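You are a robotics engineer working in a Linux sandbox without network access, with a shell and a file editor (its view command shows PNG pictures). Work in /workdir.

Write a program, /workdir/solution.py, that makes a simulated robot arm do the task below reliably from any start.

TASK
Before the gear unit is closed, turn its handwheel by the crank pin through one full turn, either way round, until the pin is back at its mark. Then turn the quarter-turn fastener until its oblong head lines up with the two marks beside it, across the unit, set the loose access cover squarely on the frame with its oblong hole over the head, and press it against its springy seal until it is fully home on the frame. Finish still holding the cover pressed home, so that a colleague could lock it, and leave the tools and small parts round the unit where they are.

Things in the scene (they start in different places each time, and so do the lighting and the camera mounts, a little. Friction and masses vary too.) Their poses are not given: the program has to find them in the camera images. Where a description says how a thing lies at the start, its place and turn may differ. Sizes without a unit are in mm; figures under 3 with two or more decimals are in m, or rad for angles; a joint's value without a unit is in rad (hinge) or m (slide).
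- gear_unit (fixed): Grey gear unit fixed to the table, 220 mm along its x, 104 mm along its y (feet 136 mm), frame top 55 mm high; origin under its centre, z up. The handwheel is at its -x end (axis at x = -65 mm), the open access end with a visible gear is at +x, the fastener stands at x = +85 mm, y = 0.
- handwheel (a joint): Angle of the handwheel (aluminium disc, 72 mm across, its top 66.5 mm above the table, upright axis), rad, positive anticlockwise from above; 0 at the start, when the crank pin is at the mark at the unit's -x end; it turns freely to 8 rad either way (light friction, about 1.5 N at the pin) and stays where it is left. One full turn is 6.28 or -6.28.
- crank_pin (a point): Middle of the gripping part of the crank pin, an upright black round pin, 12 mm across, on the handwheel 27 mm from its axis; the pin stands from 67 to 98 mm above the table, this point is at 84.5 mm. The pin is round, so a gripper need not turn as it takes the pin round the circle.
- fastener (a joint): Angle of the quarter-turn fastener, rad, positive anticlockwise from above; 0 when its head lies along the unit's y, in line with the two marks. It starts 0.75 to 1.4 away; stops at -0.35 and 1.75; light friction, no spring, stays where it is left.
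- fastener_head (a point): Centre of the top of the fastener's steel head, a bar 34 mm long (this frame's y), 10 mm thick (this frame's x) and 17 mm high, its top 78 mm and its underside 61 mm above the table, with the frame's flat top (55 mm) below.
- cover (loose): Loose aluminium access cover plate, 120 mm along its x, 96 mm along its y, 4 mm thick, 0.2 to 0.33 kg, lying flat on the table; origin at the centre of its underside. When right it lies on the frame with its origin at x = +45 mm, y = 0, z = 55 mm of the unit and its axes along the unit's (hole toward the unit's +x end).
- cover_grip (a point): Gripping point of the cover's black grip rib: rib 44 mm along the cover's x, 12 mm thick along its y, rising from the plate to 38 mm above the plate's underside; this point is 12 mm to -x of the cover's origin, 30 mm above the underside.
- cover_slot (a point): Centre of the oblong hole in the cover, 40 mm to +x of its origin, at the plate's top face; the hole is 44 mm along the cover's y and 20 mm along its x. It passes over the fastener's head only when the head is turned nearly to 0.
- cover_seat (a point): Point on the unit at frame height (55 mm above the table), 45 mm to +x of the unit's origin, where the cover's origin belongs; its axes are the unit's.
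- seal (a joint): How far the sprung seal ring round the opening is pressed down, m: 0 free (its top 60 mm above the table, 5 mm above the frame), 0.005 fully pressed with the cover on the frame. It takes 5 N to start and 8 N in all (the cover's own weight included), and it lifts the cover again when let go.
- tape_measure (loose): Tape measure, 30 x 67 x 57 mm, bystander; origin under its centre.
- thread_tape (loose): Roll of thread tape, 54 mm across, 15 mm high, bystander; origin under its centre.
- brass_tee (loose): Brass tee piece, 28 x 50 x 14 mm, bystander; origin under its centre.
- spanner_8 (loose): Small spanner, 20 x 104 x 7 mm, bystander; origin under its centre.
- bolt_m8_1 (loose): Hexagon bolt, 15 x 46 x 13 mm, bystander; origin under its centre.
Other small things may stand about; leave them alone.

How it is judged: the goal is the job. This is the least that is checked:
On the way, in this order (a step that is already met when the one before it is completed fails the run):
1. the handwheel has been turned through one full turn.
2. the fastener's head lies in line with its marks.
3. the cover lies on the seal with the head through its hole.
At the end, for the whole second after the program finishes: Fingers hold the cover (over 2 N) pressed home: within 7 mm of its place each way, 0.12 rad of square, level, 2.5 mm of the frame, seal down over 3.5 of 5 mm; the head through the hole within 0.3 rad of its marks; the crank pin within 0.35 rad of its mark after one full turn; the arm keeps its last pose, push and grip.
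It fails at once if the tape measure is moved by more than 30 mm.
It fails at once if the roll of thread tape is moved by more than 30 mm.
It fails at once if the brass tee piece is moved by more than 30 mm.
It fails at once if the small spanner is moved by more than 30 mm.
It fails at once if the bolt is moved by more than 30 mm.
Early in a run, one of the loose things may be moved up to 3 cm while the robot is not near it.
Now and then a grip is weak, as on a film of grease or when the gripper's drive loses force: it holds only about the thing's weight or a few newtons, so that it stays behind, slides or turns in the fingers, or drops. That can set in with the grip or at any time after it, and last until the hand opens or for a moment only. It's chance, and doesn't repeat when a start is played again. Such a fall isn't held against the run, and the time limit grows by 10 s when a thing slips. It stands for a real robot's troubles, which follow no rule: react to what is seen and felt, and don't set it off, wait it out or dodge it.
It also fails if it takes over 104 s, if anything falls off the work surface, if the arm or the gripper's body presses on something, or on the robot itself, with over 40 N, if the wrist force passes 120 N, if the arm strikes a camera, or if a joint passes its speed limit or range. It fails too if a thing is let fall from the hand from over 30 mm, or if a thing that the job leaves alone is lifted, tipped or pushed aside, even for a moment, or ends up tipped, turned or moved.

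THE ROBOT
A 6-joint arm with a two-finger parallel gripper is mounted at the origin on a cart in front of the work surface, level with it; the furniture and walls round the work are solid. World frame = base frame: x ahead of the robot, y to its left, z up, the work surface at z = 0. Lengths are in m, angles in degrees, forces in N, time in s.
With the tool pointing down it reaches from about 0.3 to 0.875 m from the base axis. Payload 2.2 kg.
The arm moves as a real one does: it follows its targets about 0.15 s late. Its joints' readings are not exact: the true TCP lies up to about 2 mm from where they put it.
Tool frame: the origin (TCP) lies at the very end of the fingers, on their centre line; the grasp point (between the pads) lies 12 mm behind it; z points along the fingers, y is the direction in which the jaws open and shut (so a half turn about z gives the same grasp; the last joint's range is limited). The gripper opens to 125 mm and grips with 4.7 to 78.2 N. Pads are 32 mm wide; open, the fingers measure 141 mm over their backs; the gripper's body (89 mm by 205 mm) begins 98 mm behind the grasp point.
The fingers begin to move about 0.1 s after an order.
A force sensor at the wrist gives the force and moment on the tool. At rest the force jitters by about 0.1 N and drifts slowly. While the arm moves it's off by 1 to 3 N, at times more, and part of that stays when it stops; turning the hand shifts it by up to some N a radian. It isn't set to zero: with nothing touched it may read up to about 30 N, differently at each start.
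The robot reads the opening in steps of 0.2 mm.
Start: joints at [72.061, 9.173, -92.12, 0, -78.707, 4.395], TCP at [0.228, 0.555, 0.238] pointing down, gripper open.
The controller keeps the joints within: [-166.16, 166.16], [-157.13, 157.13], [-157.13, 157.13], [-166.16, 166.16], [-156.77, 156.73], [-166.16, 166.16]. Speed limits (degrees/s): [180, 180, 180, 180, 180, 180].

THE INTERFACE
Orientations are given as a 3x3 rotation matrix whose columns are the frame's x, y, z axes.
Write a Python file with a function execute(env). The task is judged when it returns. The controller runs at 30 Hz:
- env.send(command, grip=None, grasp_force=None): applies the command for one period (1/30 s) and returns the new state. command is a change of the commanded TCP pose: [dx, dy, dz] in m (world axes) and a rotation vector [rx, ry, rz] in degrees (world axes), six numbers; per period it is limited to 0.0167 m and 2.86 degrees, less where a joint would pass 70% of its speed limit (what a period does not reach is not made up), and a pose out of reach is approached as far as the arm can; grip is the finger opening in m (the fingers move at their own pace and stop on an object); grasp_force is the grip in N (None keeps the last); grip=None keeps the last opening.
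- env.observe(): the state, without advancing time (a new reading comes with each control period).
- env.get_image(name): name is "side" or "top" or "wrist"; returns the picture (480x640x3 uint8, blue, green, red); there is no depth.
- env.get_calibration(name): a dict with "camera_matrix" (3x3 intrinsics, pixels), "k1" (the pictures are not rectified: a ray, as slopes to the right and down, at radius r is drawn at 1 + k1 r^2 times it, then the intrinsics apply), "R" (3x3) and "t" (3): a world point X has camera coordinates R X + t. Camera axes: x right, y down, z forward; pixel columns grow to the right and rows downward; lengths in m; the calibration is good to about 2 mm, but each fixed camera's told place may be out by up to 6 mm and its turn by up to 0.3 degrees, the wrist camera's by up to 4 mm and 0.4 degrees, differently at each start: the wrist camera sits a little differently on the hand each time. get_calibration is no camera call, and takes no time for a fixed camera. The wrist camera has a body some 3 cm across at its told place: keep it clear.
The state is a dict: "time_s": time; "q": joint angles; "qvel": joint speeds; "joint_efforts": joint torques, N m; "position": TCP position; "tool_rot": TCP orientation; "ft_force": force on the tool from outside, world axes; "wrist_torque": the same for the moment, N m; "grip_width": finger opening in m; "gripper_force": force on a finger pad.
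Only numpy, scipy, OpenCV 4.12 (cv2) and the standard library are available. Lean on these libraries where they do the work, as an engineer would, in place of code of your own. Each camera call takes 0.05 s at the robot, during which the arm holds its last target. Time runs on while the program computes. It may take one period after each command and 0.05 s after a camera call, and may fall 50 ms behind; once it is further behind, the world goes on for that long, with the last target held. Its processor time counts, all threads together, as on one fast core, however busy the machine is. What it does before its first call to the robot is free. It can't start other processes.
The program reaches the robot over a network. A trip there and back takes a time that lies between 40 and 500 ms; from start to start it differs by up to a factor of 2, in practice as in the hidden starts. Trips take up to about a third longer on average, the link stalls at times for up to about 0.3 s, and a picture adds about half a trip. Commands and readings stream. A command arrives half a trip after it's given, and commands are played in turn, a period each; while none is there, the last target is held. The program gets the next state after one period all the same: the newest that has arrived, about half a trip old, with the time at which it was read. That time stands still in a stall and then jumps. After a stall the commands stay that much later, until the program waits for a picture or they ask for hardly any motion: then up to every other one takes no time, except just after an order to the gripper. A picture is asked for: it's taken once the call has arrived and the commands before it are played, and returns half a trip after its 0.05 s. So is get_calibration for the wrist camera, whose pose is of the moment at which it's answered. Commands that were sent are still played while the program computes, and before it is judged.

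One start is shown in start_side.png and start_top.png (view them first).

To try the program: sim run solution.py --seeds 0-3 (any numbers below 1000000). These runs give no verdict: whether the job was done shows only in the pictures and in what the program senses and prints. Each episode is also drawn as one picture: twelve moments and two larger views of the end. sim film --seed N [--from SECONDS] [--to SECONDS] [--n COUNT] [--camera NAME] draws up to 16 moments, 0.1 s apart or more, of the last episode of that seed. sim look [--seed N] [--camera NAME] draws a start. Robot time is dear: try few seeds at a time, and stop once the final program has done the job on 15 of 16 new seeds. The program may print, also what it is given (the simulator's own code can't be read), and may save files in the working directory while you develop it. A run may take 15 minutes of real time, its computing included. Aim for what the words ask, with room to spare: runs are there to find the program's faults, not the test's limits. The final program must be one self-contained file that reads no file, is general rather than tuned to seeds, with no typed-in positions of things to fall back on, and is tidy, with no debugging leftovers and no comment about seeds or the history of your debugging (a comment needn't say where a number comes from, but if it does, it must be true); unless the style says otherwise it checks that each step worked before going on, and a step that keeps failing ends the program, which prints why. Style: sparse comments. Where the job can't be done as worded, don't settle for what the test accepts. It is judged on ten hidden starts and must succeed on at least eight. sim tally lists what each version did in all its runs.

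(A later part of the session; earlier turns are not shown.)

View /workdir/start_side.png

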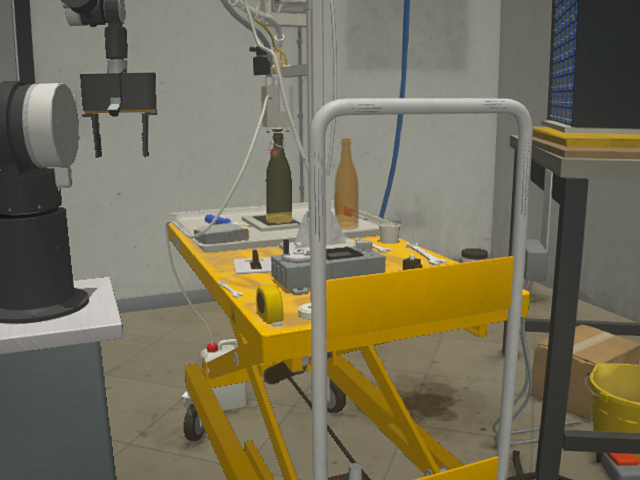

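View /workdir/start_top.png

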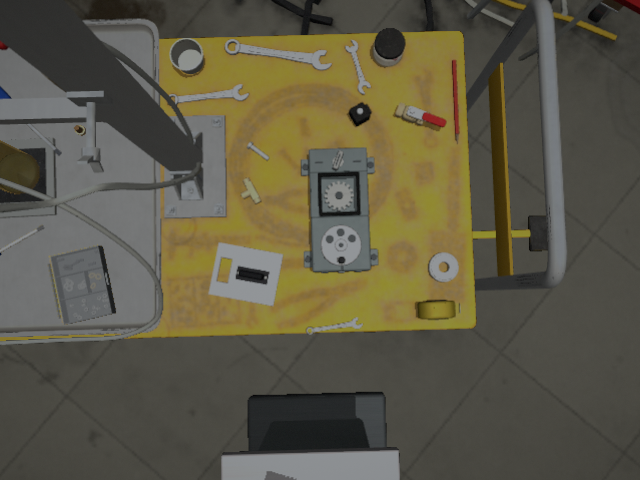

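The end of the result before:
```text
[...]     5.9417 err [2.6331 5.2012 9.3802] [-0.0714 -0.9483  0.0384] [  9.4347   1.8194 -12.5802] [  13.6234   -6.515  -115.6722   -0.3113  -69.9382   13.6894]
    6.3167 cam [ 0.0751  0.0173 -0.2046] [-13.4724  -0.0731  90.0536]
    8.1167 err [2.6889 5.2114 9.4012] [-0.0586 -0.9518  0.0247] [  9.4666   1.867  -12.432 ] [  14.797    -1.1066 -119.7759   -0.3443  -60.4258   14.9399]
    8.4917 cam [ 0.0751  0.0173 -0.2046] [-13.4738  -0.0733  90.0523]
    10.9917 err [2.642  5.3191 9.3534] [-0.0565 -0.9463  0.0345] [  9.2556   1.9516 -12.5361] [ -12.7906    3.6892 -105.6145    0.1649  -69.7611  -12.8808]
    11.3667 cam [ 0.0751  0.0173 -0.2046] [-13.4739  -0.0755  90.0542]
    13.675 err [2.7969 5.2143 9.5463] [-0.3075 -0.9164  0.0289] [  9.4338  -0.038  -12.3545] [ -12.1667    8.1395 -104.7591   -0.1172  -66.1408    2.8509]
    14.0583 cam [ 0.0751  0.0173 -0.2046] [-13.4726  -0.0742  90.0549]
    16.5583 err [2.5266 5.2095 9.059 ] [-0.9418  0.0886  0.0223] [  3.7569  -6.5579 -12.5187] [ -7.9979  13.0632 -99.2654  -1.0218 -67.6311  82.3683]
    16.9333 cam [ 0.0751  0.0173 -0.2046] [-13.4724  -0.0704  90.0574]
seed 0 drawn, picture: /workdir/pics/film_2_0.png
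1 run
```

```bash
cd /workdir; cat > dev/v1.py <<'E'
import pickle,cv2,numpy as np
np.set_printoptions(precision=2,suppress=True,linewidth=200)
L,S=pickle.load(open('dev/p1.pkl','rb'))
I=[s[1] for s in S if s[0]=='wrist'][1:]+[S[-1][1]]
cv2.imwrite('m.png',np.vstack([np.hstack(I[0:3]),np.hstack(I[3:6])]))
for s,p in L[20:170:3]: print(s['time_s'],(s['position']-p)*1e3,s['position']*1e3,s['ft_force'])
E
python3 dev/v1.py
```

View /workdir/m.png

```text
1.275 [-0.15  0.5   0.02] [225.34 549.82 229.14] [  3.9    7.07 -12.73]
1.3833 [-2.32  7.37  0.22] [225.35 549.81 229.15] [  3.85   7.21 -12.67]
1.4833 [-6.78 21.47  0.72] [225.36 549.8  229.26] [  3.87   7.83 -13.03]
1.575 [-12.11  39.38   3.54] [226.43 547.55 231.52] [  2.85   8.08 -12.84]
1.675 [-15.76  56.64   7.31] [230.73 539.76 234.6 ] [  3.41   7.98 -12.41]
1.7833 [-18.61  67.98   9.48] [237.02 522.35 235.97] [  2.13   8.8  -12.9 ]
1.875 [-22.07  79.06  10.14] [243.49 502.13 235.77] [  4.7    7.56 -12.42]
1.975 [-23.96  85.53  10.74] [251.96 475.93 235.46] [  4.58   6.35 -12.54]
2.0833 [-24.07  86.4   11.27] [262.29 443.92 235.08] [  4.81   7.01 -12.56]
2.175 [-24.88  89.36  11.67] [271.6  414.99 234.59] [  3.9    6.81 -12.35]
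2.275 [-23.54  87.27  11.88] [282.38 383.17 233.98] [  7.54   7.21 -11.71]
2.3833 [-20.61  79.    11.83] [293.69 348.48 233.2 ] [  5.63   4.78 -13.43]
2.475 [-18.58  72.66  11.73] [302.67 320.22 232.5 ] [  5.94   6.23 -12.58]
2.575 [-14.77  60.6   11.43] [311.64 291.91 231.74] [  6.44   4.88 -12.01]
2.675 [-10.05  45.34  10.93] [319.35 267.23 230.99] [  8.05   5.   -13.1 ]
2.7833 [-4.06 26.07 10.38] [325.94 246.07 230.38] [  9.3    4.39 -14.11]
2.875 [-0.3  13.69  9.97] [329.7  233.69 229.97] [  8.27   3.23 -12.58]
2.975 [1.83 7.42 9.79] [331.83 227.42 229.79] [  8.12   4.07 -12.44]
3.075 [2.46 6.06 9.63] [332.46 226.06 229.63] [  8.08   5.14 -12.59]
3.1833 [2.44 5.89 9.7 ] [332.44 225.89 229.7 ] [  7.91   5.01 -12.7 ]
3.275 [2.3  5.8  9.52] [332.3  225.8  229.52] [  7.87   5.18 -12.54]
3.375 [2.28 5.63 9.32] [332.28 225.63 229.32] [  7.63   4.88 -12.64]
3.475 [2.35 5.44 9.21] [332.35 225.44 229.21] [  7.82   5.08 -12.51]
3.575 [2.37 5.32 9.14] [332.37 225.32 229.14] [  7.67   5.05 -12.59]
3.675 [2.41 5.21 9.11] [332.41 225.21 229.11] [  7.67   5.21 -12.6 ]
3.7833 [2.12 5.54 9.24] [332.44 225.18 229.11] [  7.67   4.86 -12.58]
3.875 [-2.34 10.64 11.19] [332.46 225.15 229.13] [  7.78   4.98 -12.61]
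3.975 [-11.25  20.79  15.02] [332.58 224.99 229.1 ] [  7.36   5.39 -12.43]
4.075 [-21.92  32.34  19.82] [334.49 222.16 228.5 ] [  7.13   5.11 -11.5 ]
4.175 [-29.98  43.05  24.15] [341.61 215.52 226.32] [  7.31   4.54 -11.86]
4.275 [-36.11  50.61  27.15] [352.27 203.89 222.13] [  8.05   4.85 -11.09]
4.375 [-40.5   54.9   28.26] [365.33 188.24 215.76] [  6.74   6.33 -11.98]
4.475 [-43.25  55.94  27.47] [379.7  169.71 207.64] [  8.67   5.42 -14.14]
4.575 [-42.14  54.82  27.07] [396.64 150.51 200.46] [  8.78   4.19 -13.14]
4.675 [-38.62  50.51  25.41] [413.72 130.7  192.98] [  9.02   1.14 -12.7 ]
4.775 [-32.63  43.28  22.56] [430.02 111.68 185.71] [  8.37   1.34 -12.27]
4.875 [-24.11  33.02  18.55] [444.64  94.45 179.08] [  9.68   0.77 -12.79]
4.975 [-13.34  20.19  13.56] [456.66  80.19 173.56] [ 10.12   0.66 -12.68]
5.075 [-4.82 10.2   9.68] [465.18  70.2  169.68] [ 10.05   0.28 -14.24]
5.1833 [0.06 5.73 8.62] [470.06  65.73 168.62] [  9.73   0.42 -13.1 ]
5.275 [1.62 5.35 9.16] [471.62  65.35 169.16] [  9.44   1.28 -12.45]
5.375 [2.22 5.55 9.53] [472.22  65.55 169.53] [  9.39   2.05 -12.43]
5.475 [2.38 5.58 9.6 ] [472.38  65.58 169.6 ] [  9.23   1.83 -12.5 ]
5.575 [2.52 5.6  9.66] [472.52  65.6  169.66] [  9.34   1.81 -12.61]
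5.675 [2.61 5.4  9.56] [472.61  65.4  169.56] [  9.62   1.7  -12.42]
5.775 [2.62 5.24 9.46] [472.62  65.24 169.46] [  9.42   1.62 -12.24]
5.875 [2.63 5.14 9.38] [472.63  65.14 169.38] [  9.39   1.56 -12.39]
6.35 [2.64 5.15 9.77] [472.64  65.2  169.36] [  9.39   1.84 -12.42]
6.45 [ 2.63  4.45 15.28] [472.63  65.19 169.35] [  9.32   1.81 -12.55]
6.55 [ 2.92  3.21 25.72] [472.92  65.27 169.27] [  8.87   1.38 -12.52]
```

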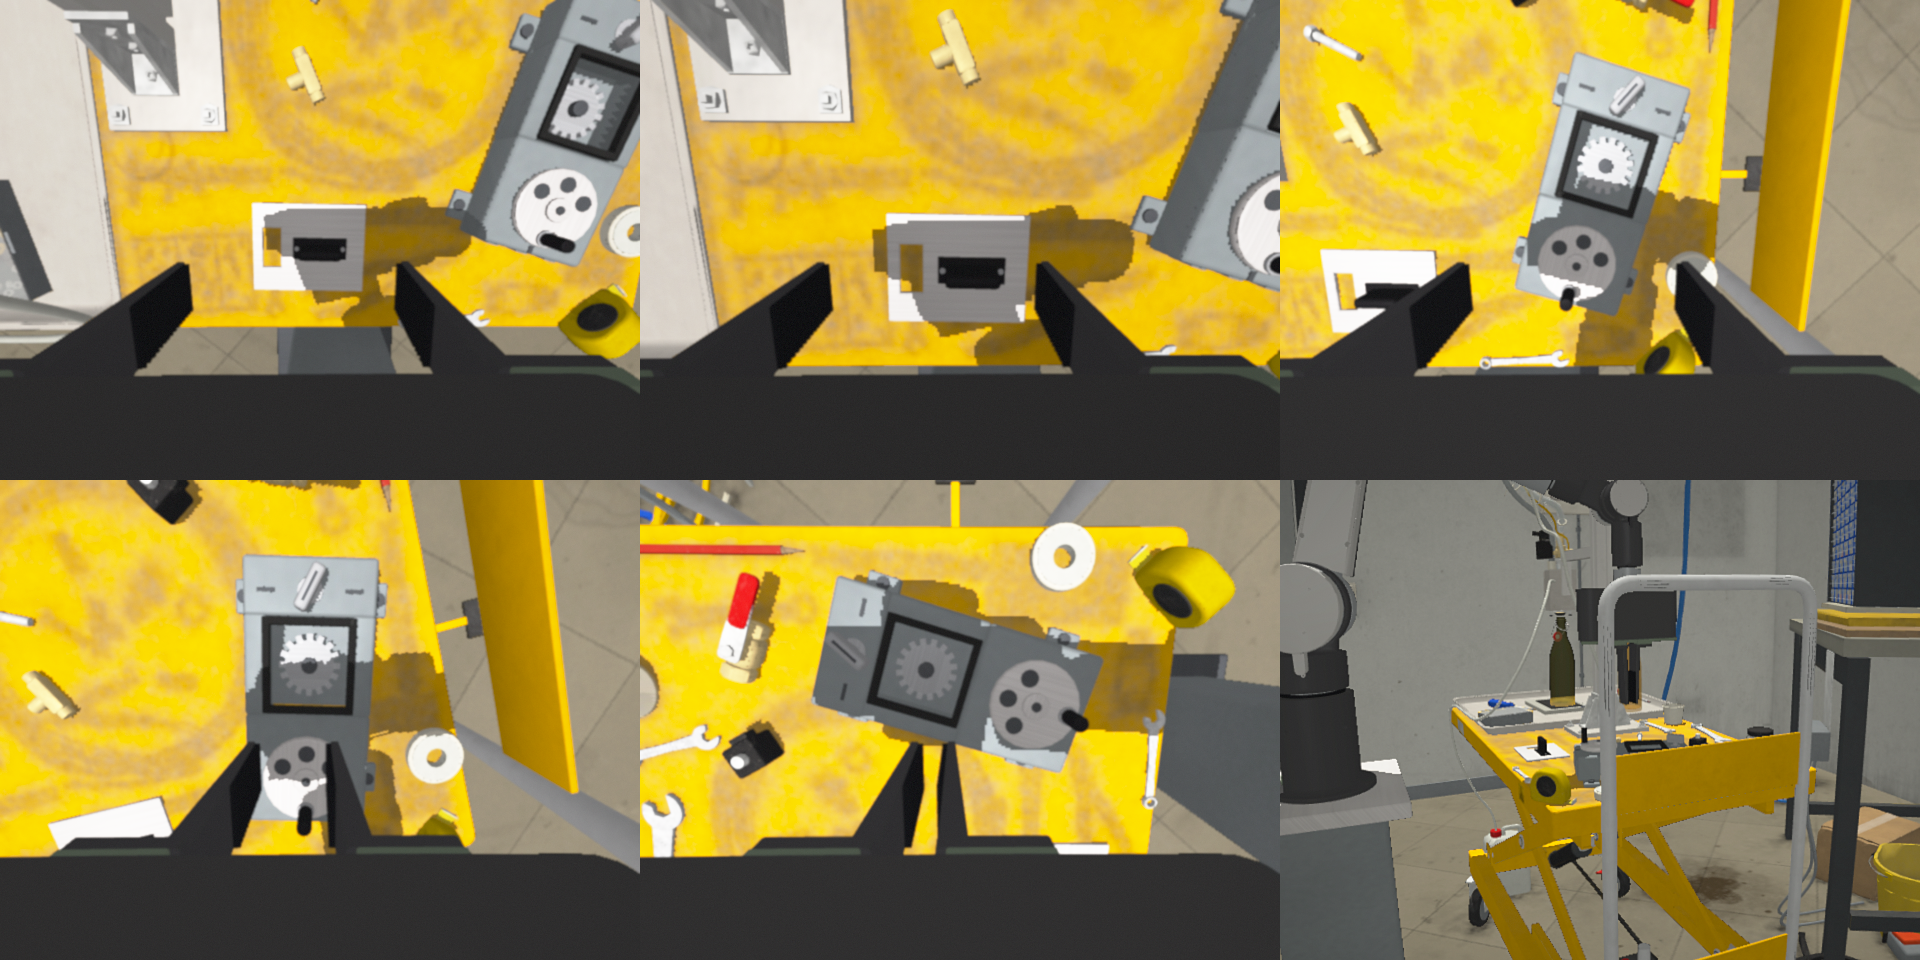

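```bash
cd /workdir; cat > dev/v2.py <<'E'
import pickle,cv2,numpy as np
L,S=pickle.load(open('dev/p1.pkl','rb'))
W=[s for s in S if s[0]=='wrist']
def proj(c,X):
    Y=X@c['R'].T+c['t'];x=Y[...,:2]/Y[...,2:];x=x*(1+c['k1']*(x**2).sum(-1,keepdims=True));K=c['camera_matrix']
    return x*[K[0,0],K[1,1]]+K[:2,2]
def ortho(s,x,y,a,z,hx,hy,r=5):
    u,v=np.meshgrid(np.arange(-hx*r,hx*r)/r/1e3,-np.arange(-hy*r,hy*r)/r/1e3);a=np.radians(a)
    X=np.stack([x+u*np.cos(a)-v*np.sin(a),y+u*np.sin(a)+v*np.cos(a),u*0+z],-1)
    p=proj(s[2],X).astype(np.float32);o=cv2.remap(s[1],p,None,cv2.INTER_CUBIC)
    for i in range(-hx//10*10,hx,10):
        for j in range(-hy//10*10,hy,10): cv2.circle(o,((i+hx)*r,(hy-j)*r),3 if i==0 or j==0 else 1,(0,0,255),-1)
    return o
if __name__=='__main__':
  a=[ortho(W[i],.563,-.173,-16,.055,130,80,4) for i in (3,4,5)]+[ortho(W[2],.456,.079,90,.004,130,80,4)]
  cv2.imwrite('m.png',np.vstack([np.hstack(a[:2]),np.hstack(a[2:])]))
E
python3 dev/v2.py
```

View /workdir/m.png

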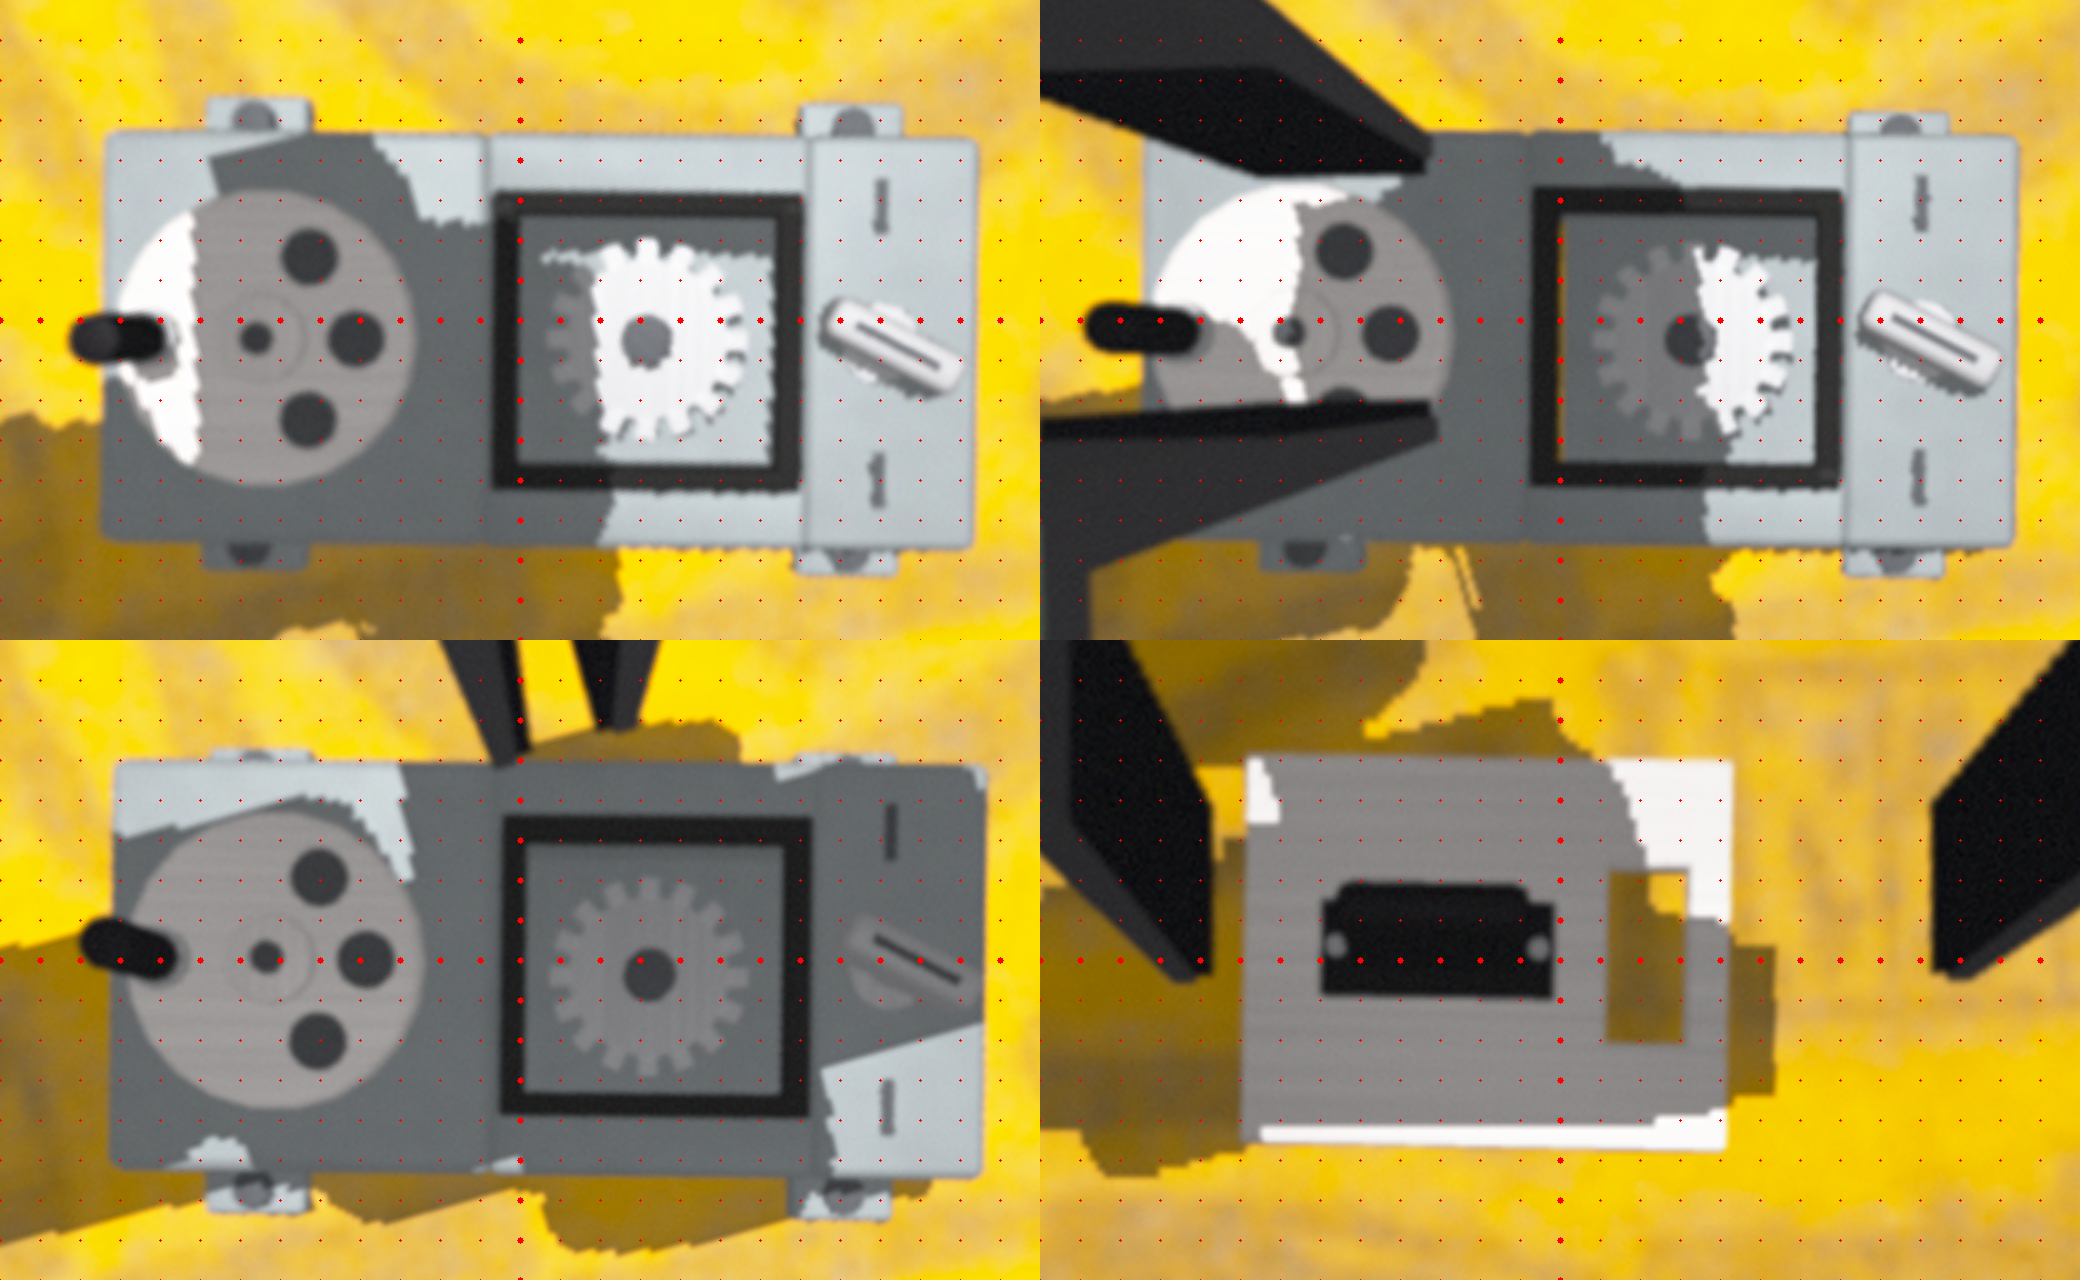

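```bash
cd /workdir; cat > dev/vision.py <<'E'
"""Turn the handwheel once, line up the fastener, fit the cover and hold it pressed home."""
from collections import namedtuple

import cv2
import numpy as np
from scipy.optimize import least_squares
from scipy.spatial.transform import Rotation

cv2.setNumThreads(1)

MM = 1e-3
DEG = np.pi / 180
UP = np.array([0.0, 0.0, 1.0])

# Points of the unit, in its own frame.
WHEEL = np.array([-65, 0, 66.5]) * MM
HEAD = np.array([85, 0, 78]) * MM
SEAT = np.array([45, 0, 55]) * MM
CRANK_RADIUS = 27 * MM


class Failure(Exception):
    pass


# ---------------------------------------------------------------- geometry

def pose(position=(0, 0, 0), rotvec=(0, 0, 0)):
    T = np.eye(4)
    T[:3, :3] = cv2.Rodrigues(np.array(rotvec, float))[0]
    T[:3, 3] = position
    return T


def apply(T, points):
    return np.asarray(points) @ T[:3, :3].T + T[:3, 3]


def heading(T):
    return np.arctan2(T[1, 0], T[0, 0])


def tilt(T):
    return np.arccos(min(1.0, abs(T[2, 2])))


def wrap(angle, period=2 * np.pi):
    return (angle + period / 2) % period - period / 2


def radial(angle):
    return np.stack([np.cos(angle), np.sin(angle), np.zeros_like(angle)], -1)


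# ---------------------------------------------------------------- models

GREY, LIGHT = 0, 1
# Rows of an edge model: point, outward normal, wall height below the point, channel, sign of the step.
Model = namedtuple("Model", "edges patches height reach")


def box_edges(x0, x1, y, z, channel, sign, wall=0.0, hole=False):
    corners = np.array([[x0, -y, z], [x1, -y, z], [x1, y, z], [x0, y, z]], float)
    rows = []
    for a, b in zip(corners, np.roll(corners, -1, 0)):
        length = np.linalg.norm(b - a)
        along = (b - a) / length
        normal = np.cross(along, UP) * (-1 if hole else 1)
        for s in np.linspace(3, length - 3, int(length / 4)):
            rows.append([*(a + s * along) * MM, *normal, wall * MM, channel, sign])
    return np.array(rows)


def ring_edges(centre, radius, channel, sign):
    normals = radial(np.linspace(0, 2 * np.pi, 48, endpoint=False))
    return np.array([[*(centre + radius * n), *n, 0, channel, sign] for n in normals])


def box(x0, x1, y):
    return lambda u, v: (u > x0) & (u < x1) & (abs(v) < y)


def minus(region, *others):
    return lambda u, v: region(u, v) & ~np.any([other(u, v) for other in others], 0)


# Patches are (region, weight of its mean greyness, weight of its mean blackness).
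UNIT = Model(
    np.vstack([box_edges(-110, 110, 52, 54, GREY, -1, wall=54),
               box_edges(-11, 65, 36.5, 60, LIGHT, 1, wall=5),
               box_edges(-5, 59, 30.5, 60, LIGHT, 1, wall=5, hole=True),
               ring_edges(WHEEL, 36 * MM, LIGHT, -1)]),
    [(box(-110, 110, 52), 1, 0),
     (minus(box(-122, 122, 64), box(-112, 112, 54)), -1, 0),
     (minus(box(-11, 65, 37), box(-4, 58, 30)), 0, 1),
     (minus(box(-20, 74, 46), minus(box(-13, 67, 39), box(-2, 56, 28))), 0, -1)],
    0.057, 0.140)
COVER = Model(
    np.vstack([box_edges(-60, 60, 48, 4, GREY, -1, wall=4),
               box_edges(30, 50, 22, 4, GREY, -1, wall=4, hole=True),
               box_edges(-41, 17, 12, 7, LIGHT, 1, wall=3)]),
    [(minus(box(-60, 60, 48), box(30, 50, 22)), 1, 0),
     (minus(box(-68, 68, 56), box(-61, 61, 49)), -0.6, 0),
     (box(31, 49, 21), -0.4, 0),
     (box(-41, 17, 12), 0, 1),
     (minus(box(-60, 60, 48), box(-46, 22, 20)), 0, -1)],
    0.004, 0.090)


# ---------------------------------------------------------------- vision

class View:
    """A picture and the pose of its carrier: the hand, or the world for a fixed camera."""

    def __init__(self, image, calibration, carrier, mount, opening=None):
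        self.K, self.k1 = np.asarray(calibration["camera_matrix"]), calibration["k1"]
        self.carrier, self.mount = carrier, mount
        bgr = cv2.GaussianBlur(image.astype(np.float32), (0, 0), 0.6)
        warm = (bgr[..., 1] + bgr[..., 2]) / 2
        grey = np.clip(1.25 - 2.5 * (warm - bgr[..., 0]) / (warm + 15), 0, 1)
        peak = bgr.max(2)
        light = peak / np.percentile(peak[::8, ::8], 90)
        clear = np.ones(grey.shape, np.float32)
        if opening is not None:
            self.mask_hand(clear, opening)
        self.layers = cv2.merge([grey, light.astype(np.float32), clear])

    def mask_hand(self, clear, opening):
        parts = [[(x, y, -0.11) for x in (-0.04, 0.05) for y in (-0.11, 0.11)]]
        for side in (-1, 1):
            parts.append([(x, side * (opening / 2 + y), z) for x in (-0.02, 0.02)
                          for y, z in ((-0.003, 0.003), (0.011, 0.003), (-0.003, -0.11), (0.04, -0.11))])
        for part in parts:
            outline = cv2.convexHull(self.project(apply(self.carrier, part)).astype(np.int32))
            cv2.fillConvexPoly(clear, outline, 0)

    @property
    def camera(self):
        return self.carrier @ self.mount

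    def project(self, points, correction=np.eye(4)):
        camera = self.camera @ correction
        local = (points - camera[:3, 3]) @ camera[:3, :3]
        slope = local[..., :2] / np.maximum(local[..., 2:], 0.01)
        slope = slope * (1 + self.k1 * (slope ** 2).sum(-1, keepdims=True))
        return slope * np.diag(self.K)[:2] + self.K[:2, 2]

    def sample(self, points):
        """Greyness, lightness and visibility at a 2-D array of world points."""
        values = cv2.remap(self.layers, self.project(points).astype(np.float32), None, cv2.INTER_LINEAR)
        return values[..., 0], values[..., 1], values[..., 2] > 0.99


def search(view, model, centre, radius, yaws, step, base=0.0):
    """Best level pose of the model near centre by template matching, and its score (2 at best)."""
    def grid(half):
        ticks = np.arange(-int(half / step), int(half / step) + 1) * step
        return np.meshgrid(ticks, ticks)

    x, y = grid(radius + model.reach)
    grey, light, clear = view.sample(np.dstack([x + centre[0], y + centre[1], 0 * x + base + model.height]))
    black = np.clip((0.30 - light) / 0.12, 0, 1)
    scene = np.dstack([np.where(clear, grey, 0.5), np.where(clear, black, 0.2)]).astype(np.float32)
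    u, v = grid(model.reach)
    margin = len(u) // 2
    best = -np.inf, None
    for yaw in yaws:
        c, s = np.cos(yaw) / MM, np.sin(yaw) / MM
        template = np.zeros(u.shape + (2,), np.float32)
        for region, *weights in model.patches:
            inside = region(c * u + s * v, c * v - s * u)
            template[inside] += np.array(weights) / inside.sum()
        _, score, _, (col, row) = cv2.minMaxLoc(cv2.matchTemplate(scene, template, cv2.TM_CCORR))
        if score > best[0]:
            at = row + margin, col + margin
            best = score, pose([centre[0] + x[at], centre[1] + y[at], base], UP * yaw)
    return best[1], best[0]


def match_edges(view, model, T, span):
    """Model points, the edge pixels found within span of them, the edges' normals, and how many were in sight."""
    edges = model.edges
    points, normals = edges[:, :3].copy(), edges[:, 3:6]
    eye = apply(np.linalg.inv(T), view.camera[:3, 3])
    facing = ((eye - points) * normals).sum(1) > 0
    points[facing, 2] -= edges[facing, 6]
    pitch = 0.4 * MM
    offsets = np.arange(-int(span / pitch) - 2, int(span / pitch) + 3) * pitch
    grey, light, clear = view.sample(apply(T, points[:, None] + offsets[:, None] * normals[:, None]))
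    profile = np.where(edges[:, 7:8] == GREY, grey, light) * edges[:, 8:9]
    rise = profile[:, 4:] - profile[:, :-4]
    # A step in lightness is ranked by its ratio, so that the edge of a shadow does not win.
    floor = np.minimum(light[:, 4:], light[:, :-4]) + 0.1
    rank = np.where(edges[:, 7:8] == GREY, rise, 0.5 * rise / floor)
    rows = np.arange(len(points))
    index = np.arange(rise.shape[1])
    near = abs(index - rank.argmax(1)[:, None]) <= 4
    strong = np.maximum(rise * near - 0.5 * (rise * near).max(1, keepdims=True), 0) + 1e-9
    offset = strong @ offsets[2:-2] / strong.sum(1)
    in_sight = clear.all(1)
    found = rows[in_sight & (rank.max(1) > 0.08)]
    on_edge = (points + offset[:, None] * normals)[found]
    pixels = view.project(apply(T, on_edge))
    along = view.project(apply(T, on_edge + MM * np.cross(UP, normals[found]))) - pixels
    across = along[:, ::-1] * [1, -1] / np.linalg.norm(along, axis=1, keepdims=True)
    return points[found], pixels, across, in_sight.sum()


LEVEL = np.array([20 * MM, 20 * MM, 1.5 * MM, 0.2 * DEG, 0.2 * DEG, 10 * DEG])
FREE = np.array([20 * MM, 20 * MM, 20 * MM, 15 * DEG, 15 * DEG, 15 * DEG])
MOUNT = np.array([3 * MM] * 3 + [0.3 * DEG] * 3)


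def fit(views, model, start, freedom, spans=(5, 3, 2), calibrate=False):
    """Pose that lays the model on the pictures' edges, the share of edges that agree, and the mount's correction."""
    sigma = np.r_[freedom, MOUNT] if calibrate else freedom

    def unpack(x):
        x = x * sigma
        return start @ pose(x[:3], x[3:6]), pose(x[6:9], x[9:]) if calibrate else np.eye(4)

    def misfit(x, matches):
        T, correction = unpack(x)
        return np.concatenate([((view.project(apply(T, points), correction) - pixels) * across).sum(1)
                               for view, (points, pixels, across, _) in zip(views, matches)])

    def residual(x, matches, scale):
        e = misfit(x, matches) / scale
        return np.r_[np.sign(e) * np.sqrt(np.log1p(e * e)) * scale, 0.7 * x]

    x = np.zeros(len(sigma))
    for span in spans:
        T, correction = unpack(x)
        matches = []
        for view in views:
            told = view.mount
            view.mount = told @ correction
            matches.append(match_edges(view, model, T, span * MM))
            view.mount = told
        x = least_squares(residual, x, args=(matches, 0.3 * span), method="lm", ftol=1e-3, max_nfev=8 * len(x)).x
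    T, correction = unpack(x)
    agreement = (abs(misfit(x, matches)) < 1.2).sum() / max(60, sum(m[3] for m in matches))
    return T, agreement, correction


def darkest_turn(view, T, centre, dark, bright, angles, slack):
    """Turn about centre at which the dark points most undercut their bright partners, and that contrast."""
    shifts = [(dx, dy, 0) for dx in slack for dy in slack]
    points = np.vstack([dark, bright])
    turned = np.stack([apply(pose(centre, UP * angle), points) for angle in angles])
    best = -np.inf, 0.0
    for shift in shifts:
        _, light, clear = view.sample(apply(T, turned + shift))
        level = np.log(light + 0.05).reshape(len(angles), -1, len(dark))
        seen = clear.reshape(level.shape).all(1)
        contrast = np.clip(level[:, 1:].min(1) - level[:, 0], -0.2, 0.6)
        score = (contrast * seen).sum(1) / np.maximum(seen.sum(1), len(dark) / 2)
        if score.max() > best[0]:
            top = np.maximum(score - 0.8 * score.max(), 0) + 1e-9
            peak = angles[score.argmax()]
            offset = wrap(angles - peak, angles[-1] - 2 * angles[0] + angles[1])
            best = score.max(), peak + np.average(offset, weights=top * (abs(offset) < 0.25))
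    return best[1], best[0]


def wheel_angle(view, unit):
    """From the three holes opposite the pin."""
    holes = np.repeat(23 * MM * radial(np.array([-60, 0, 60]) * DEG), 12, 0)
    spokes = radial(np.tile(np.arange(12) * 30 * DEG, 3))
    return darkest_turn(view, unit, WHEEL, holes + 5 * MM * spokes, holes + 9 * MM * spokes,
                        np.arange(-180, 180) * DEG, [0])


def head_angle(view, unit):
    """From the groove along the top of the head."""
    groove = np.linspace(-10, 10, 11)[:, None] * [0, MM, 0]
    flanks = np.vstack([groove + [2.5 * MM, 0, 0], groove - [2.5 * MM, 0, 0]])
    return darkest_turn(view, unit, HEAD, groove, flanks, np.arange(-50, 130) * DEG, np.arange(-2, 3) * 0.7 * MM)
E
cat > dev/t1.py <<'E'
import pickle,time,sys
sys.path.insert(0,'dev')
from vision import *
np.set_printoptions(precision=2,suppress=True,linewidth=200)
L,S=pickle.load(open('dev/p1.pkl','rb'))
def cam(c):
    T=np.eye(4);T[:3,:3]=c['R'];T[:3,3]=c['t'];return np.linalg.inv(T)
def hand(s):
    T=np.eye(4);T[:3,:3]=s['tool_rot'];T[:3,3]=s['position'];return T
def sh(T): return np.r_[T[:3,3]*1e3,Rotation.from_matrix(T[:3,:3]).as_rotvec(degrees=True)]
top=View(S[0][1],S[0][2],np.eye(4),cam(S[0][2]))
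t=time.process_time()
U,s=search(top,UNIT,(.6,0),.3,np.arange(-180,180,6)*DEG,.004);print(sh(U),s,time.process_time()-t)
C,s=search(top,COVER,(.6,0),.3,np.arange(-180,180,8)*DEG,.004);print(sh(C),s,time.process_time()-t)
W=[View(s[1],s[2],hand(s[3]),np.linalg.inv(hand(s[3]))@cam(s[2]),s[3]['grip_width']) for s in S if s[0]=='wrist']
def draw(v,im,m,T):
    im=cv2.resize(im,None,fx=2,fy=2,interpolation=cv2.INTER_CUBIC);im[cv2.resize(v.layers[...,2],None,fx=2,fy=2)<.5,2]=120
    p,px,a,n=match_edges(v,m,T,.002)
    for q in v.project(apply(T,p)):cv2.circle(im,tuple(np.round(q*2+.5).astype(int)),1,(0,0,255),-1)
    return im
IM=[s[1] for s in S if s[0]=='wrist'];o=[]
for i in (3,4,5):
    t=time.process_time()
    U1,s=search(W[i],UNIT,U[:2,3],.03,heading(U)+np.arange(-8,9,2)*DEG,.002);t1=time.process_time()-t
    U2,a,_=fit([W[i]],UNIT,U1,LEVEL);print(sh(U1),s,sh(U2),a,t1,time.process_time()-t, wheel_angle(W[i],U2),head_angle(W[i],U2),time.process_time()-t)
    o.append(draw(W[i],IM[i],UNIT,U2))
for idx in ([3,5],[4,5],[3,4,5]):
    t=time.process_time();U3,a,c=fit([W[i] for i in idx],UNIT,U2,LEVEL,(5,3,2),True);print(sh(U3),a,sh(c),time.process_time()-t)
for i in (1,2):
    C1,s=search(W[i],COVER,C[:2,3],.05,heading(C)+np.arange(-20,21,4)*DEG,.002)
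    for fr in (LEVEL,FREE):
        C2,a,_=fit([W[i]],COVER,C1,fr);print(sh(C1),s,sh(C2),a)
o.append(draw(W[2],IM[2],COVER,C2))
cv2.imwrite('m.png',np.vstack([np.hstack(o[:2]),np.hstack(o[2:])]))
E
python3 dev/t1.py
```

View /workdir/m.png

```text
[ 572. -176.    0.    0.    0.  -18.] 1.240478754043579 0.19991775
[456.  80.   0.   0.   0.  84.] 1.3625056743621826 0.315650314
[ 566. -180.    0.    0.    0.  -16.] 1.2326264381408691 [ 565.86 -178.86    0.04    0.07    0.09  -16.45] 0.9341085271317829 0.026842521000000064 0.03871353500000008 (np.float64(0.01444738935649345), np.float64(0.5323773490058051)) (np.float64(1.106325681808949), np.float64(0.28801761973987927)) 0.05941813900000015
[ 566. -178.    0.    0.    0.  -16.] 1.2466695308685303 [ 566.03 -178.32    0.7     0.1     0.2   -16.56] 0.8995633187772926 0.027797670999999857 0.037132551999999874 (np.float64(-3.1415926535897936), np.float64(0.0)) (np.float64(1.104770056802537), np.float64(0.34180199016224255)) 0.05642903399999999
[ 568. -176.    0.    0.    0.  -16.] 1.4978909492492676 [ 568.97 -176.38   -0.23    0.04   -0.3   -16.64] 0.9025270758122743 0.028784052999999865 0.03843097399999995 (np.float64(0.002239146900698982), np.float64(0.6000000738328503)) (np.float64(1.1053125077013484), np.float64(0.3777117295698686)) 0.05733353600000002
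[ 569.01 -178.98   -0.26    0.09   -0.35  -16.58] 0.9196261682242991 [-1.46 -1.42 -0.44  0.23  0.27  0.07] 0.026649050999999924
[ 569.02 -178.93   -0.2     0.12   -0.31  -16.65] 0.8893280632411067 [-1.57 -0.8  -0.07  0.36  0.29  0.08] 0.027518962000000036
[ 568.97 -178.88   -0.19    0.15   -0.23  -16.66] 0.9096858638743456 [-1.87 -0.83 -0.03  0.35  0.33  0.15] 0.036569093
[454.  62.   0.   0.   0.  88.] 0.9220278263092041 [454.51  60.78   3.76  -0.02  -0.02  88.85] 1.0
[454.  62.   0.   0.   0.  88.] 0.9220278263092041 [454.88  60.69   6.51  -2.28   2.36  89.22] 1.0
[454.  60.   0.   0.   0.  88.] 0.3576764762401581 [454.54  60.31   2.7   -0.02  -0.02  88.95] 0.85
[454.  60.   0.   0.   0.  88.] 0.3576764762401581 [454.74  60.3    2.79  -1.24  -1.02  88.95] 0.85
```

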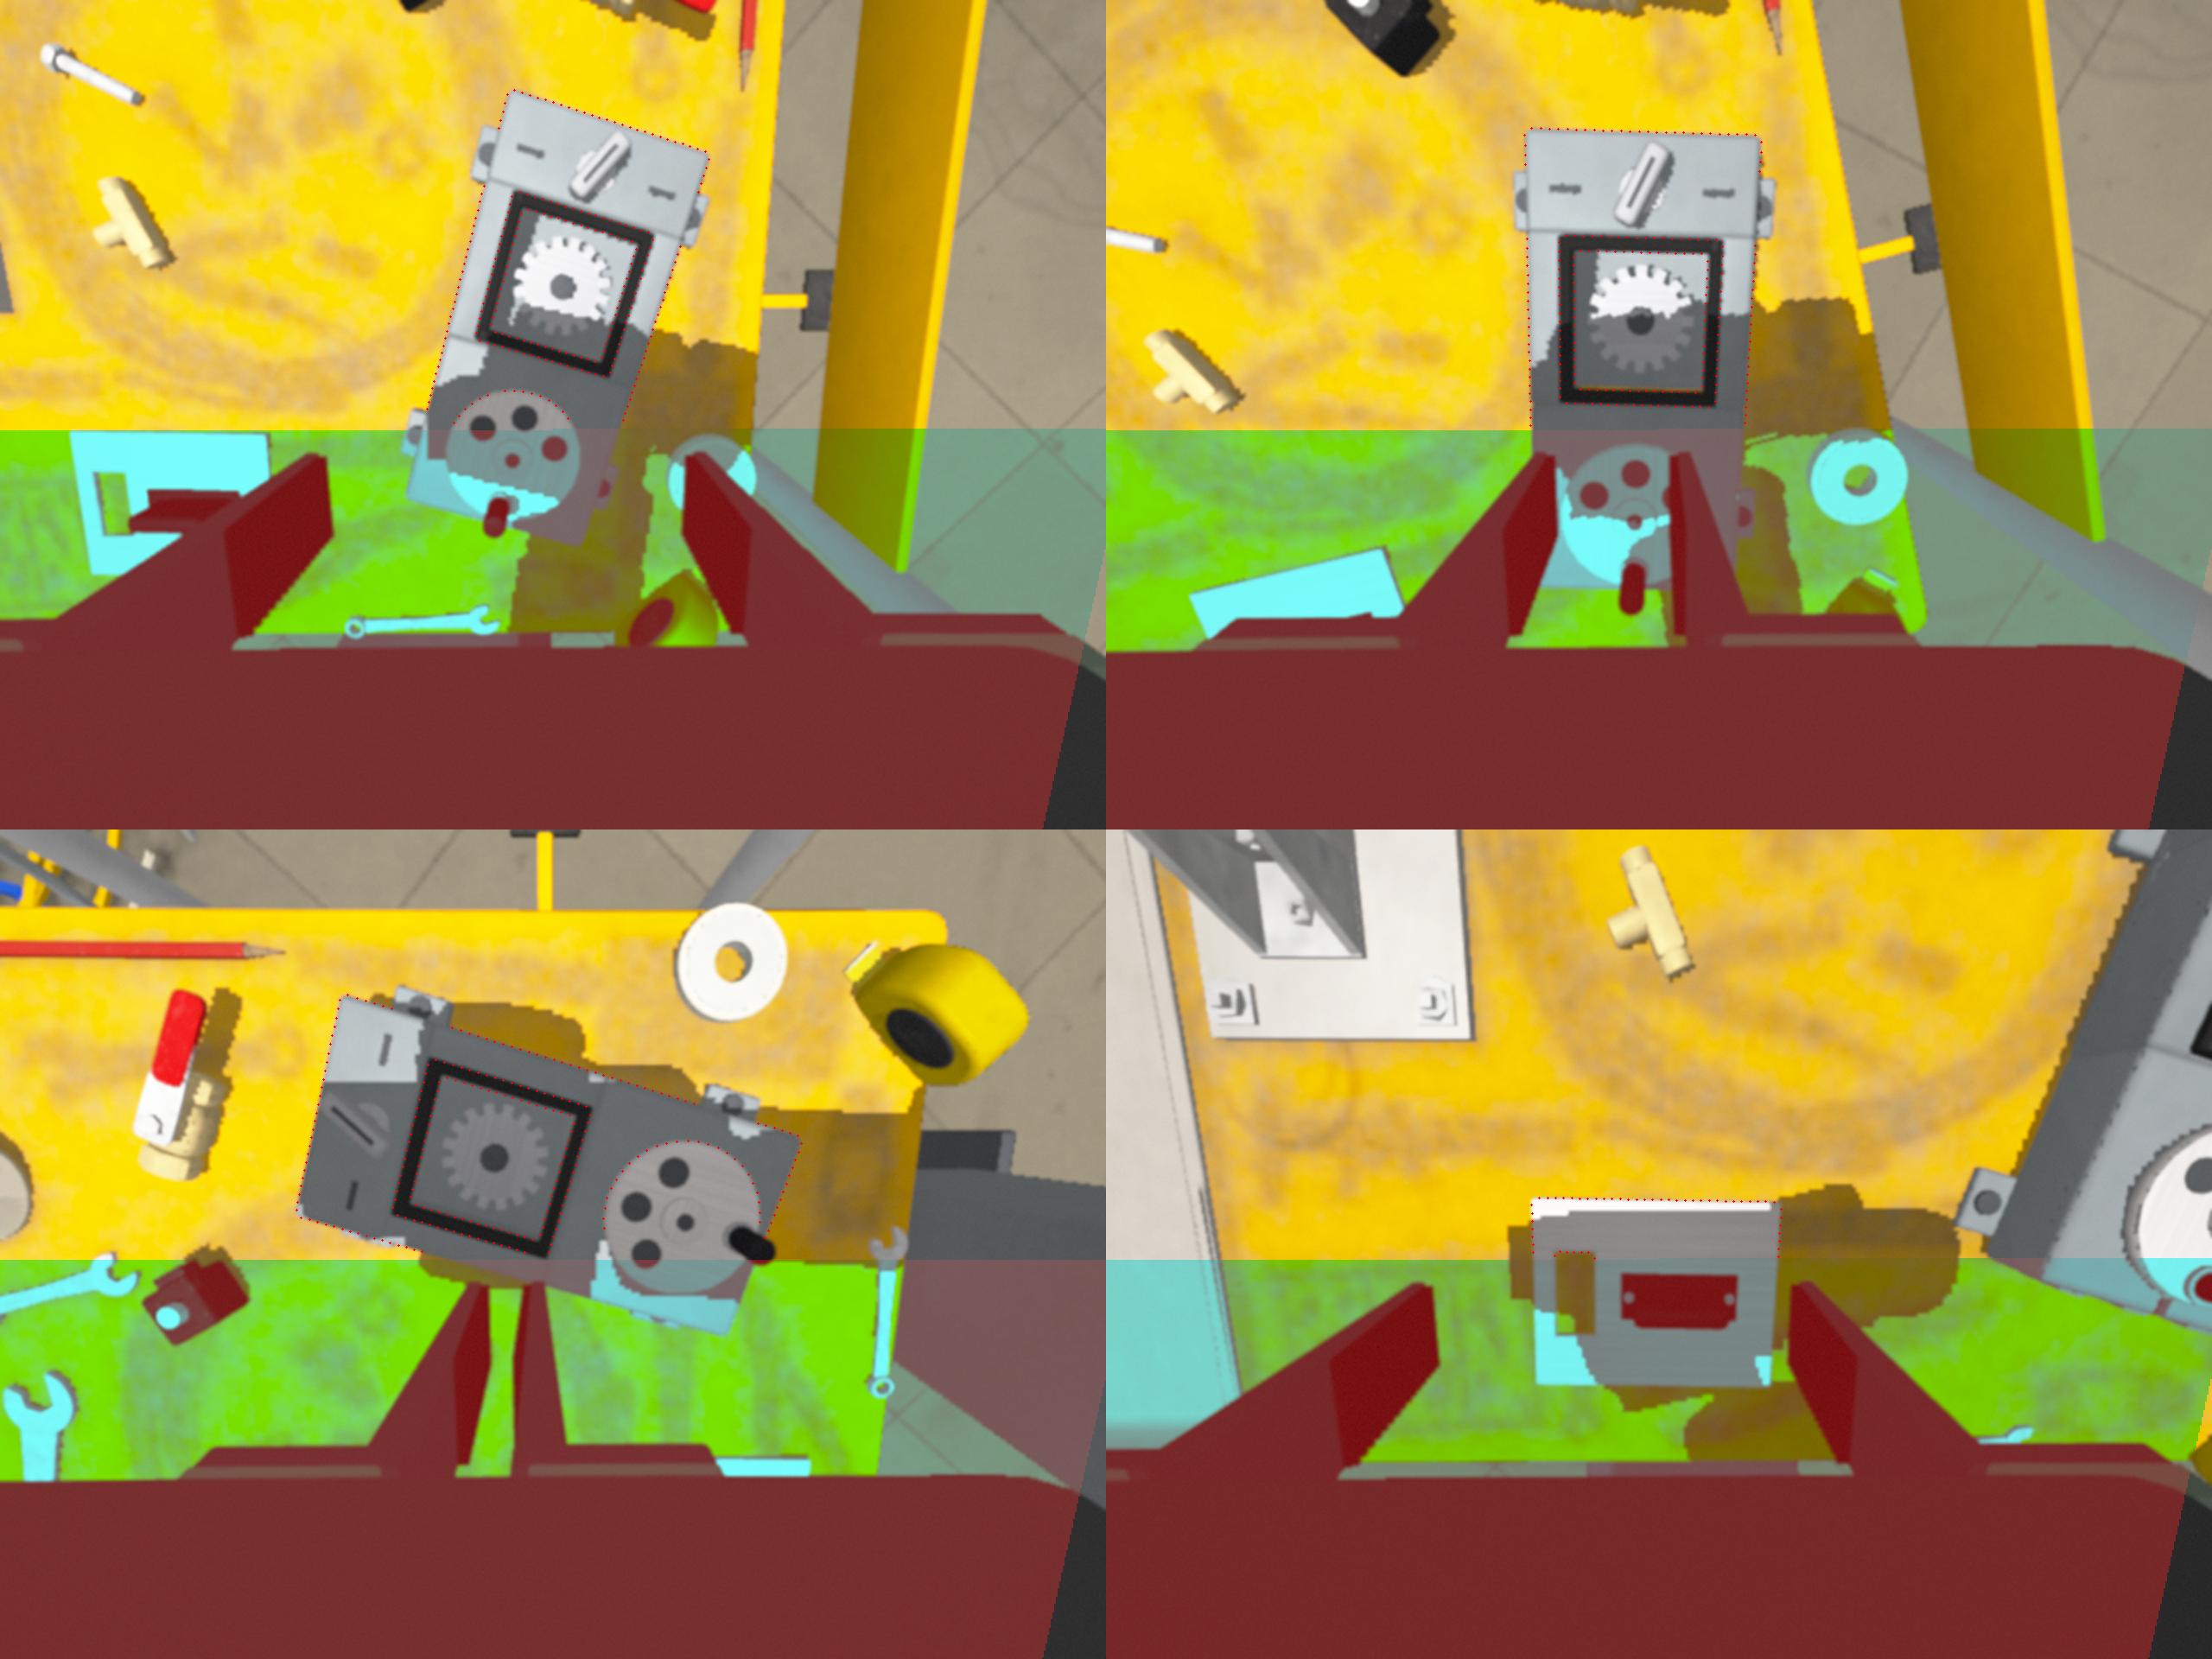

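```bash
cd /workdir; python3 - <<'E'
s=open('dev/vision.py').read()
s=s.replace("""        parts = [[(x, y, -0.11) for x in (-0.04, 0.05) for y in (-0.11, 0.11)]]
""","""        parts = [[(x, y, -0.11) for x in (-0.1, 0.02) for y in (-0.2, 0.2)]]
""")
s=s.replace("""        peak = bgr.max(2)
        light = peak / np.percentile(peak[::8, ::8], 90)
""","""        peak = bgr.max(2)
        white = np.float32(np.percentile(peak[::8, ::8], 90))
""")
s=s.replace("cv2.merge([grey, light.astype(np.float32), clear])","cv2.merge([grey, peak / white, (bgr[..., 0] - warm) / white, clear])")
s=s.replace('''"""Greyness, lightness and visibility at''','''"""Greyness, lightness, blueness and visibility at''')
s=s.replace("return values[..., 0], values[..., 1], values[..., 2] > 0.99","return values[..., 0], values[..., 1], values[..., 2], values[..., 3] > 0.99")
s=s.replace("grey, light, clear = view.sample(np.dstack","grey, light, _, clear = view.sample(np.dstack")
s=s.replace("grey, light, clear = view.sample(apply","grey, light, blue, clear = view.sample(apply")
s=s.replace("_, light, clear = view","_, light, _, clear = view")
s=s.replace("""    profile = np.where(edges[:, 7:8] == GREY, grey, light) * edges[:, 8:9]
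    rise = profile[:, 4:] - profile[:, :-4]
    # A step in lightness is ranked by its ratio, so that the edge of a shadow does not win.
    floor = np.minimum(light[:, 4:], light[:, :-4]) + 0.1
    rank = np.where(edges[:, 7:8] == GREY, rise, 0.5 * rise / floor)
""","""    # Steps are ranked on scales that play down shadows, then placed on linear ones.
    by_colour, sign = edges[:, 7:8] == GREY, edges[:, 8:9]
    rank, rise = (sign * (profile[:, 4:] - profile[:, :-4]) for profile in
                  (np.where(by_colour, grey, 0.5 * np.log(light + 0.1)), np.where(by_colour, blue, light)))
""")
open('dev/vision.py','w').write(s)
t=open('dev/t1.py').read().replace("v.layers[...,2]","v.layers[...,3]")
t+='''
def segs(v,m,T,c=np.eye(4)):
    told=v.mount;v.mount=told@c
    p,px,a,n=match_edges(v,m,T,.003)
    e=((px-v.project(apply(T,p)))*a).sum(1)
    out={}
    for q,r,aa in zip(p,e,a):
        k=np.argmin(np.linalg.norm(m.edges[:,:2]-q[:2],axis=1));nn=m.edges[k,3:6]
        g=((v.project(apply(T,q+nn*.001))-v.project(apply(T,q)))*aa).sum()
        key=('ring',) if abs(m.edges[k,2]-.0665)<1e-5 else (round(m.edges[k,2]*1e3),int(round(nn[0])),int(round(nn[1])),round(q@nn*1e3))
        out.setdefault(key,[]).append(r/g)
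    v.mount=told
    print({k:round(float(np.median(x)),1) for k,x in out.items()})
for i in (3,4,5): segs(W[i],UNIT,U3,c)
for i in (1,2):
    W[i].mount=W[i].mount@c
    C2,a,_=fit([W[i]],COVER,C1,LEVEL*[1,1,.01,1,1,1]);print(sh(C2));segs(W[i],COVER,C2)
'''
open('dev/t1.py','w').write(t)
E
python3 dev/t1.py
```

```text
[ 572. -176.    0.    0.    0.  -18.] 1.240478754043579 0.21335145600000005
[456.  80.   0.   0.   0.  84.] 1.3625056743621826 0.34553293800000007
[ 566. -180.    0.    0.    0.  -16.] 1.5028645992279053 [ 566.23 -178.95    0.27   -0.03   -0.17  -16.6 ] 0.8526011560693642 0.02917958300000012 0.040377236000000094 (np.float64(-0.0034648987933437116), np.float64(0.5980304082234701)) (np.float64(1.1022758893983753), np.float64(0.286302696574818)) 0.060776850000000104
[ 566. -178.    0.    0.    0.  -16.] 1.3645530939102173 [ 566.36 -178.49    0.95    0.02   -0.08  -16.64] 0.8689138576779026 0.028641923999999985 0.03929673599999983 (np.float64(0.01453987157409106), np.float64(0.59962530930837)) (np.float64(1.1078631316699885), np.float64(0.34314177253029565)) 0.06057371999999983
[ 568. -176.    0.    0.    0.  -16.] 1.6502325534820557 [ 569.13 -176.64    0.13   -0.03   -0.51  -16.62] 0.8646153846153846 0.029550444000000065 0.042004240000000026 (np.float64(0.007701850734158427), np.float64(0.6000000635782877)) (np.float64(1.0984563720812113), np.float64(0.37596295096657495)) 0.06347696600000008
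[ 569.12 -179.17    0.13   -0.08   -0.58  -16.62] 0.8599105812220567 [-1.03 -1.67 -0.39  0.15  0.2   0.05] 0.02977805400000011
[ 569.16 -179.16    0.17   -0.03   -0.55  -16.64] 0.8614864864864865 [-1.64 -1.31 -0.16  0.24  0.3   0.08] 0.026601180999999974
[ 569.15 -179.15    0.16   -0.06   -0.55  -16.73] 0.8539445628997868 [-1.53 -1.38 -0.2   0.22  0.27  0.18] 0.04009271699999983
[454.  60.   0.   0.   0.  88.] 1.8155708312988281 [454.91  60.63   5.6    0.     0.01  88.87] 1.0
[454.  60.   0.   0.   0.  88.] 1.8155708312988281 [455.14  60.6    6.63  -0.6   -0.15  88.91] 1.0
[454.  60.   0.   0.   0.  88.] 1.83760404586792 [454.86  60.39   4.08   0.03   0.03  88.9 ] 0.9212121212121213
[454.  60.   0.   0.   0.  88.] 1.83760404586792 [454.97  60.35   4.46  -0.07   0.03  88.94] 0.9212121212121213
{(54, 0, -1, 52): 0.1, (54, 1, 0, 110): -0.1, (54, 0, 1, 52): -0.0, (54, -1, 0, 110): -0.0, (60, 0, -1, 36): 0.3, (60, 1, 0, 65): 0.6, (60, 0, 1, 36): 0.3, (60, -1, 0, 11): -0.1, (60, 0, 1, -30): -0.0, (60, -1, 0, -59): 0.6, (60, 0, -1, -30): -0.3, (60, 1, 0, -5): 0.0, ('ring',): -0.5}
{(54, 0, -1, 52): 0.1, (54, 1, 0, 110): -0.1, (54, 0, 1, 52): 0.1, (54, -1, 0, 110): 0.2, (60, 0, -1, 36): 0.2, (60, 1, 0, 65): 0.9, (60, 0, 1, 36): 0.5, (60, -1, 0, 11): -0.0, (60, 0, 1, -30): -0.4, (60, -1, 0, -59): -0.1, (60, 0, -1, -30): -0.2, (60, 1, 0, -5): -0.2, ('ring',): -0.1}
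{(54, 0, -1, 52): 0.0, (54, 1, 0, 110): -0.3, (54, 0, 1, 52): 0.1, (54, -1, 0, 110): -0.1, (60, 0, -1, 36): 0.2, (60, 1, 0, 65): 0.1, (60, 0, 1, 36): 0.5, (60, -1, 0, 11): -0.1, (60, 0, 1, -30): -0.6, (60, -1, 0, -59): 0.1, (60, 0, -1, -30): -0.3, (60, 1, 0, -5): -0.1, ('ring',): -0.5}
[456.21  60.68   0.     0.09   0.07  88.42]
{(4, 0, -1, 48): 1.3, (4, 1, 0, 60): 0.8, (4, 0, 1, 48): 0.3, (4, -1, 0, 60): 1.1, (4, 0, 1, -22): 0.1, (4, -1, 0, -50): 0.4, (4, 0, -1, -22): 0.5, (4, 1, 0, 30): 0.4, (7, 0, -1, 12): -0.2, (7, 1, 0, 17): -0.6, (7, 0, 1, 12): 0.6, (7, -1, 0, 41): -0.3}
[456.16  60.96   0.     0.19   0.12  88.35]
{(4, 0, -1, 48): 0.8, (4, 1, 0, 60): 0.3, (4, 0, 1, 48): 0.4, (4, -1, 0, 60): 1.0, (4, 0, 1, -22): 0.1, (4, -1, 0, -50): 0.3, (4, 0, -1, -22): 0.3, (4, 1, 0, 30): 0.1, (7, 0, -1, 12): -0.2, (7, 1, 0, 17): -0.6, (7, 0, 1, 12): 2.6, (7, -1, 0, 41): 0.1}
```

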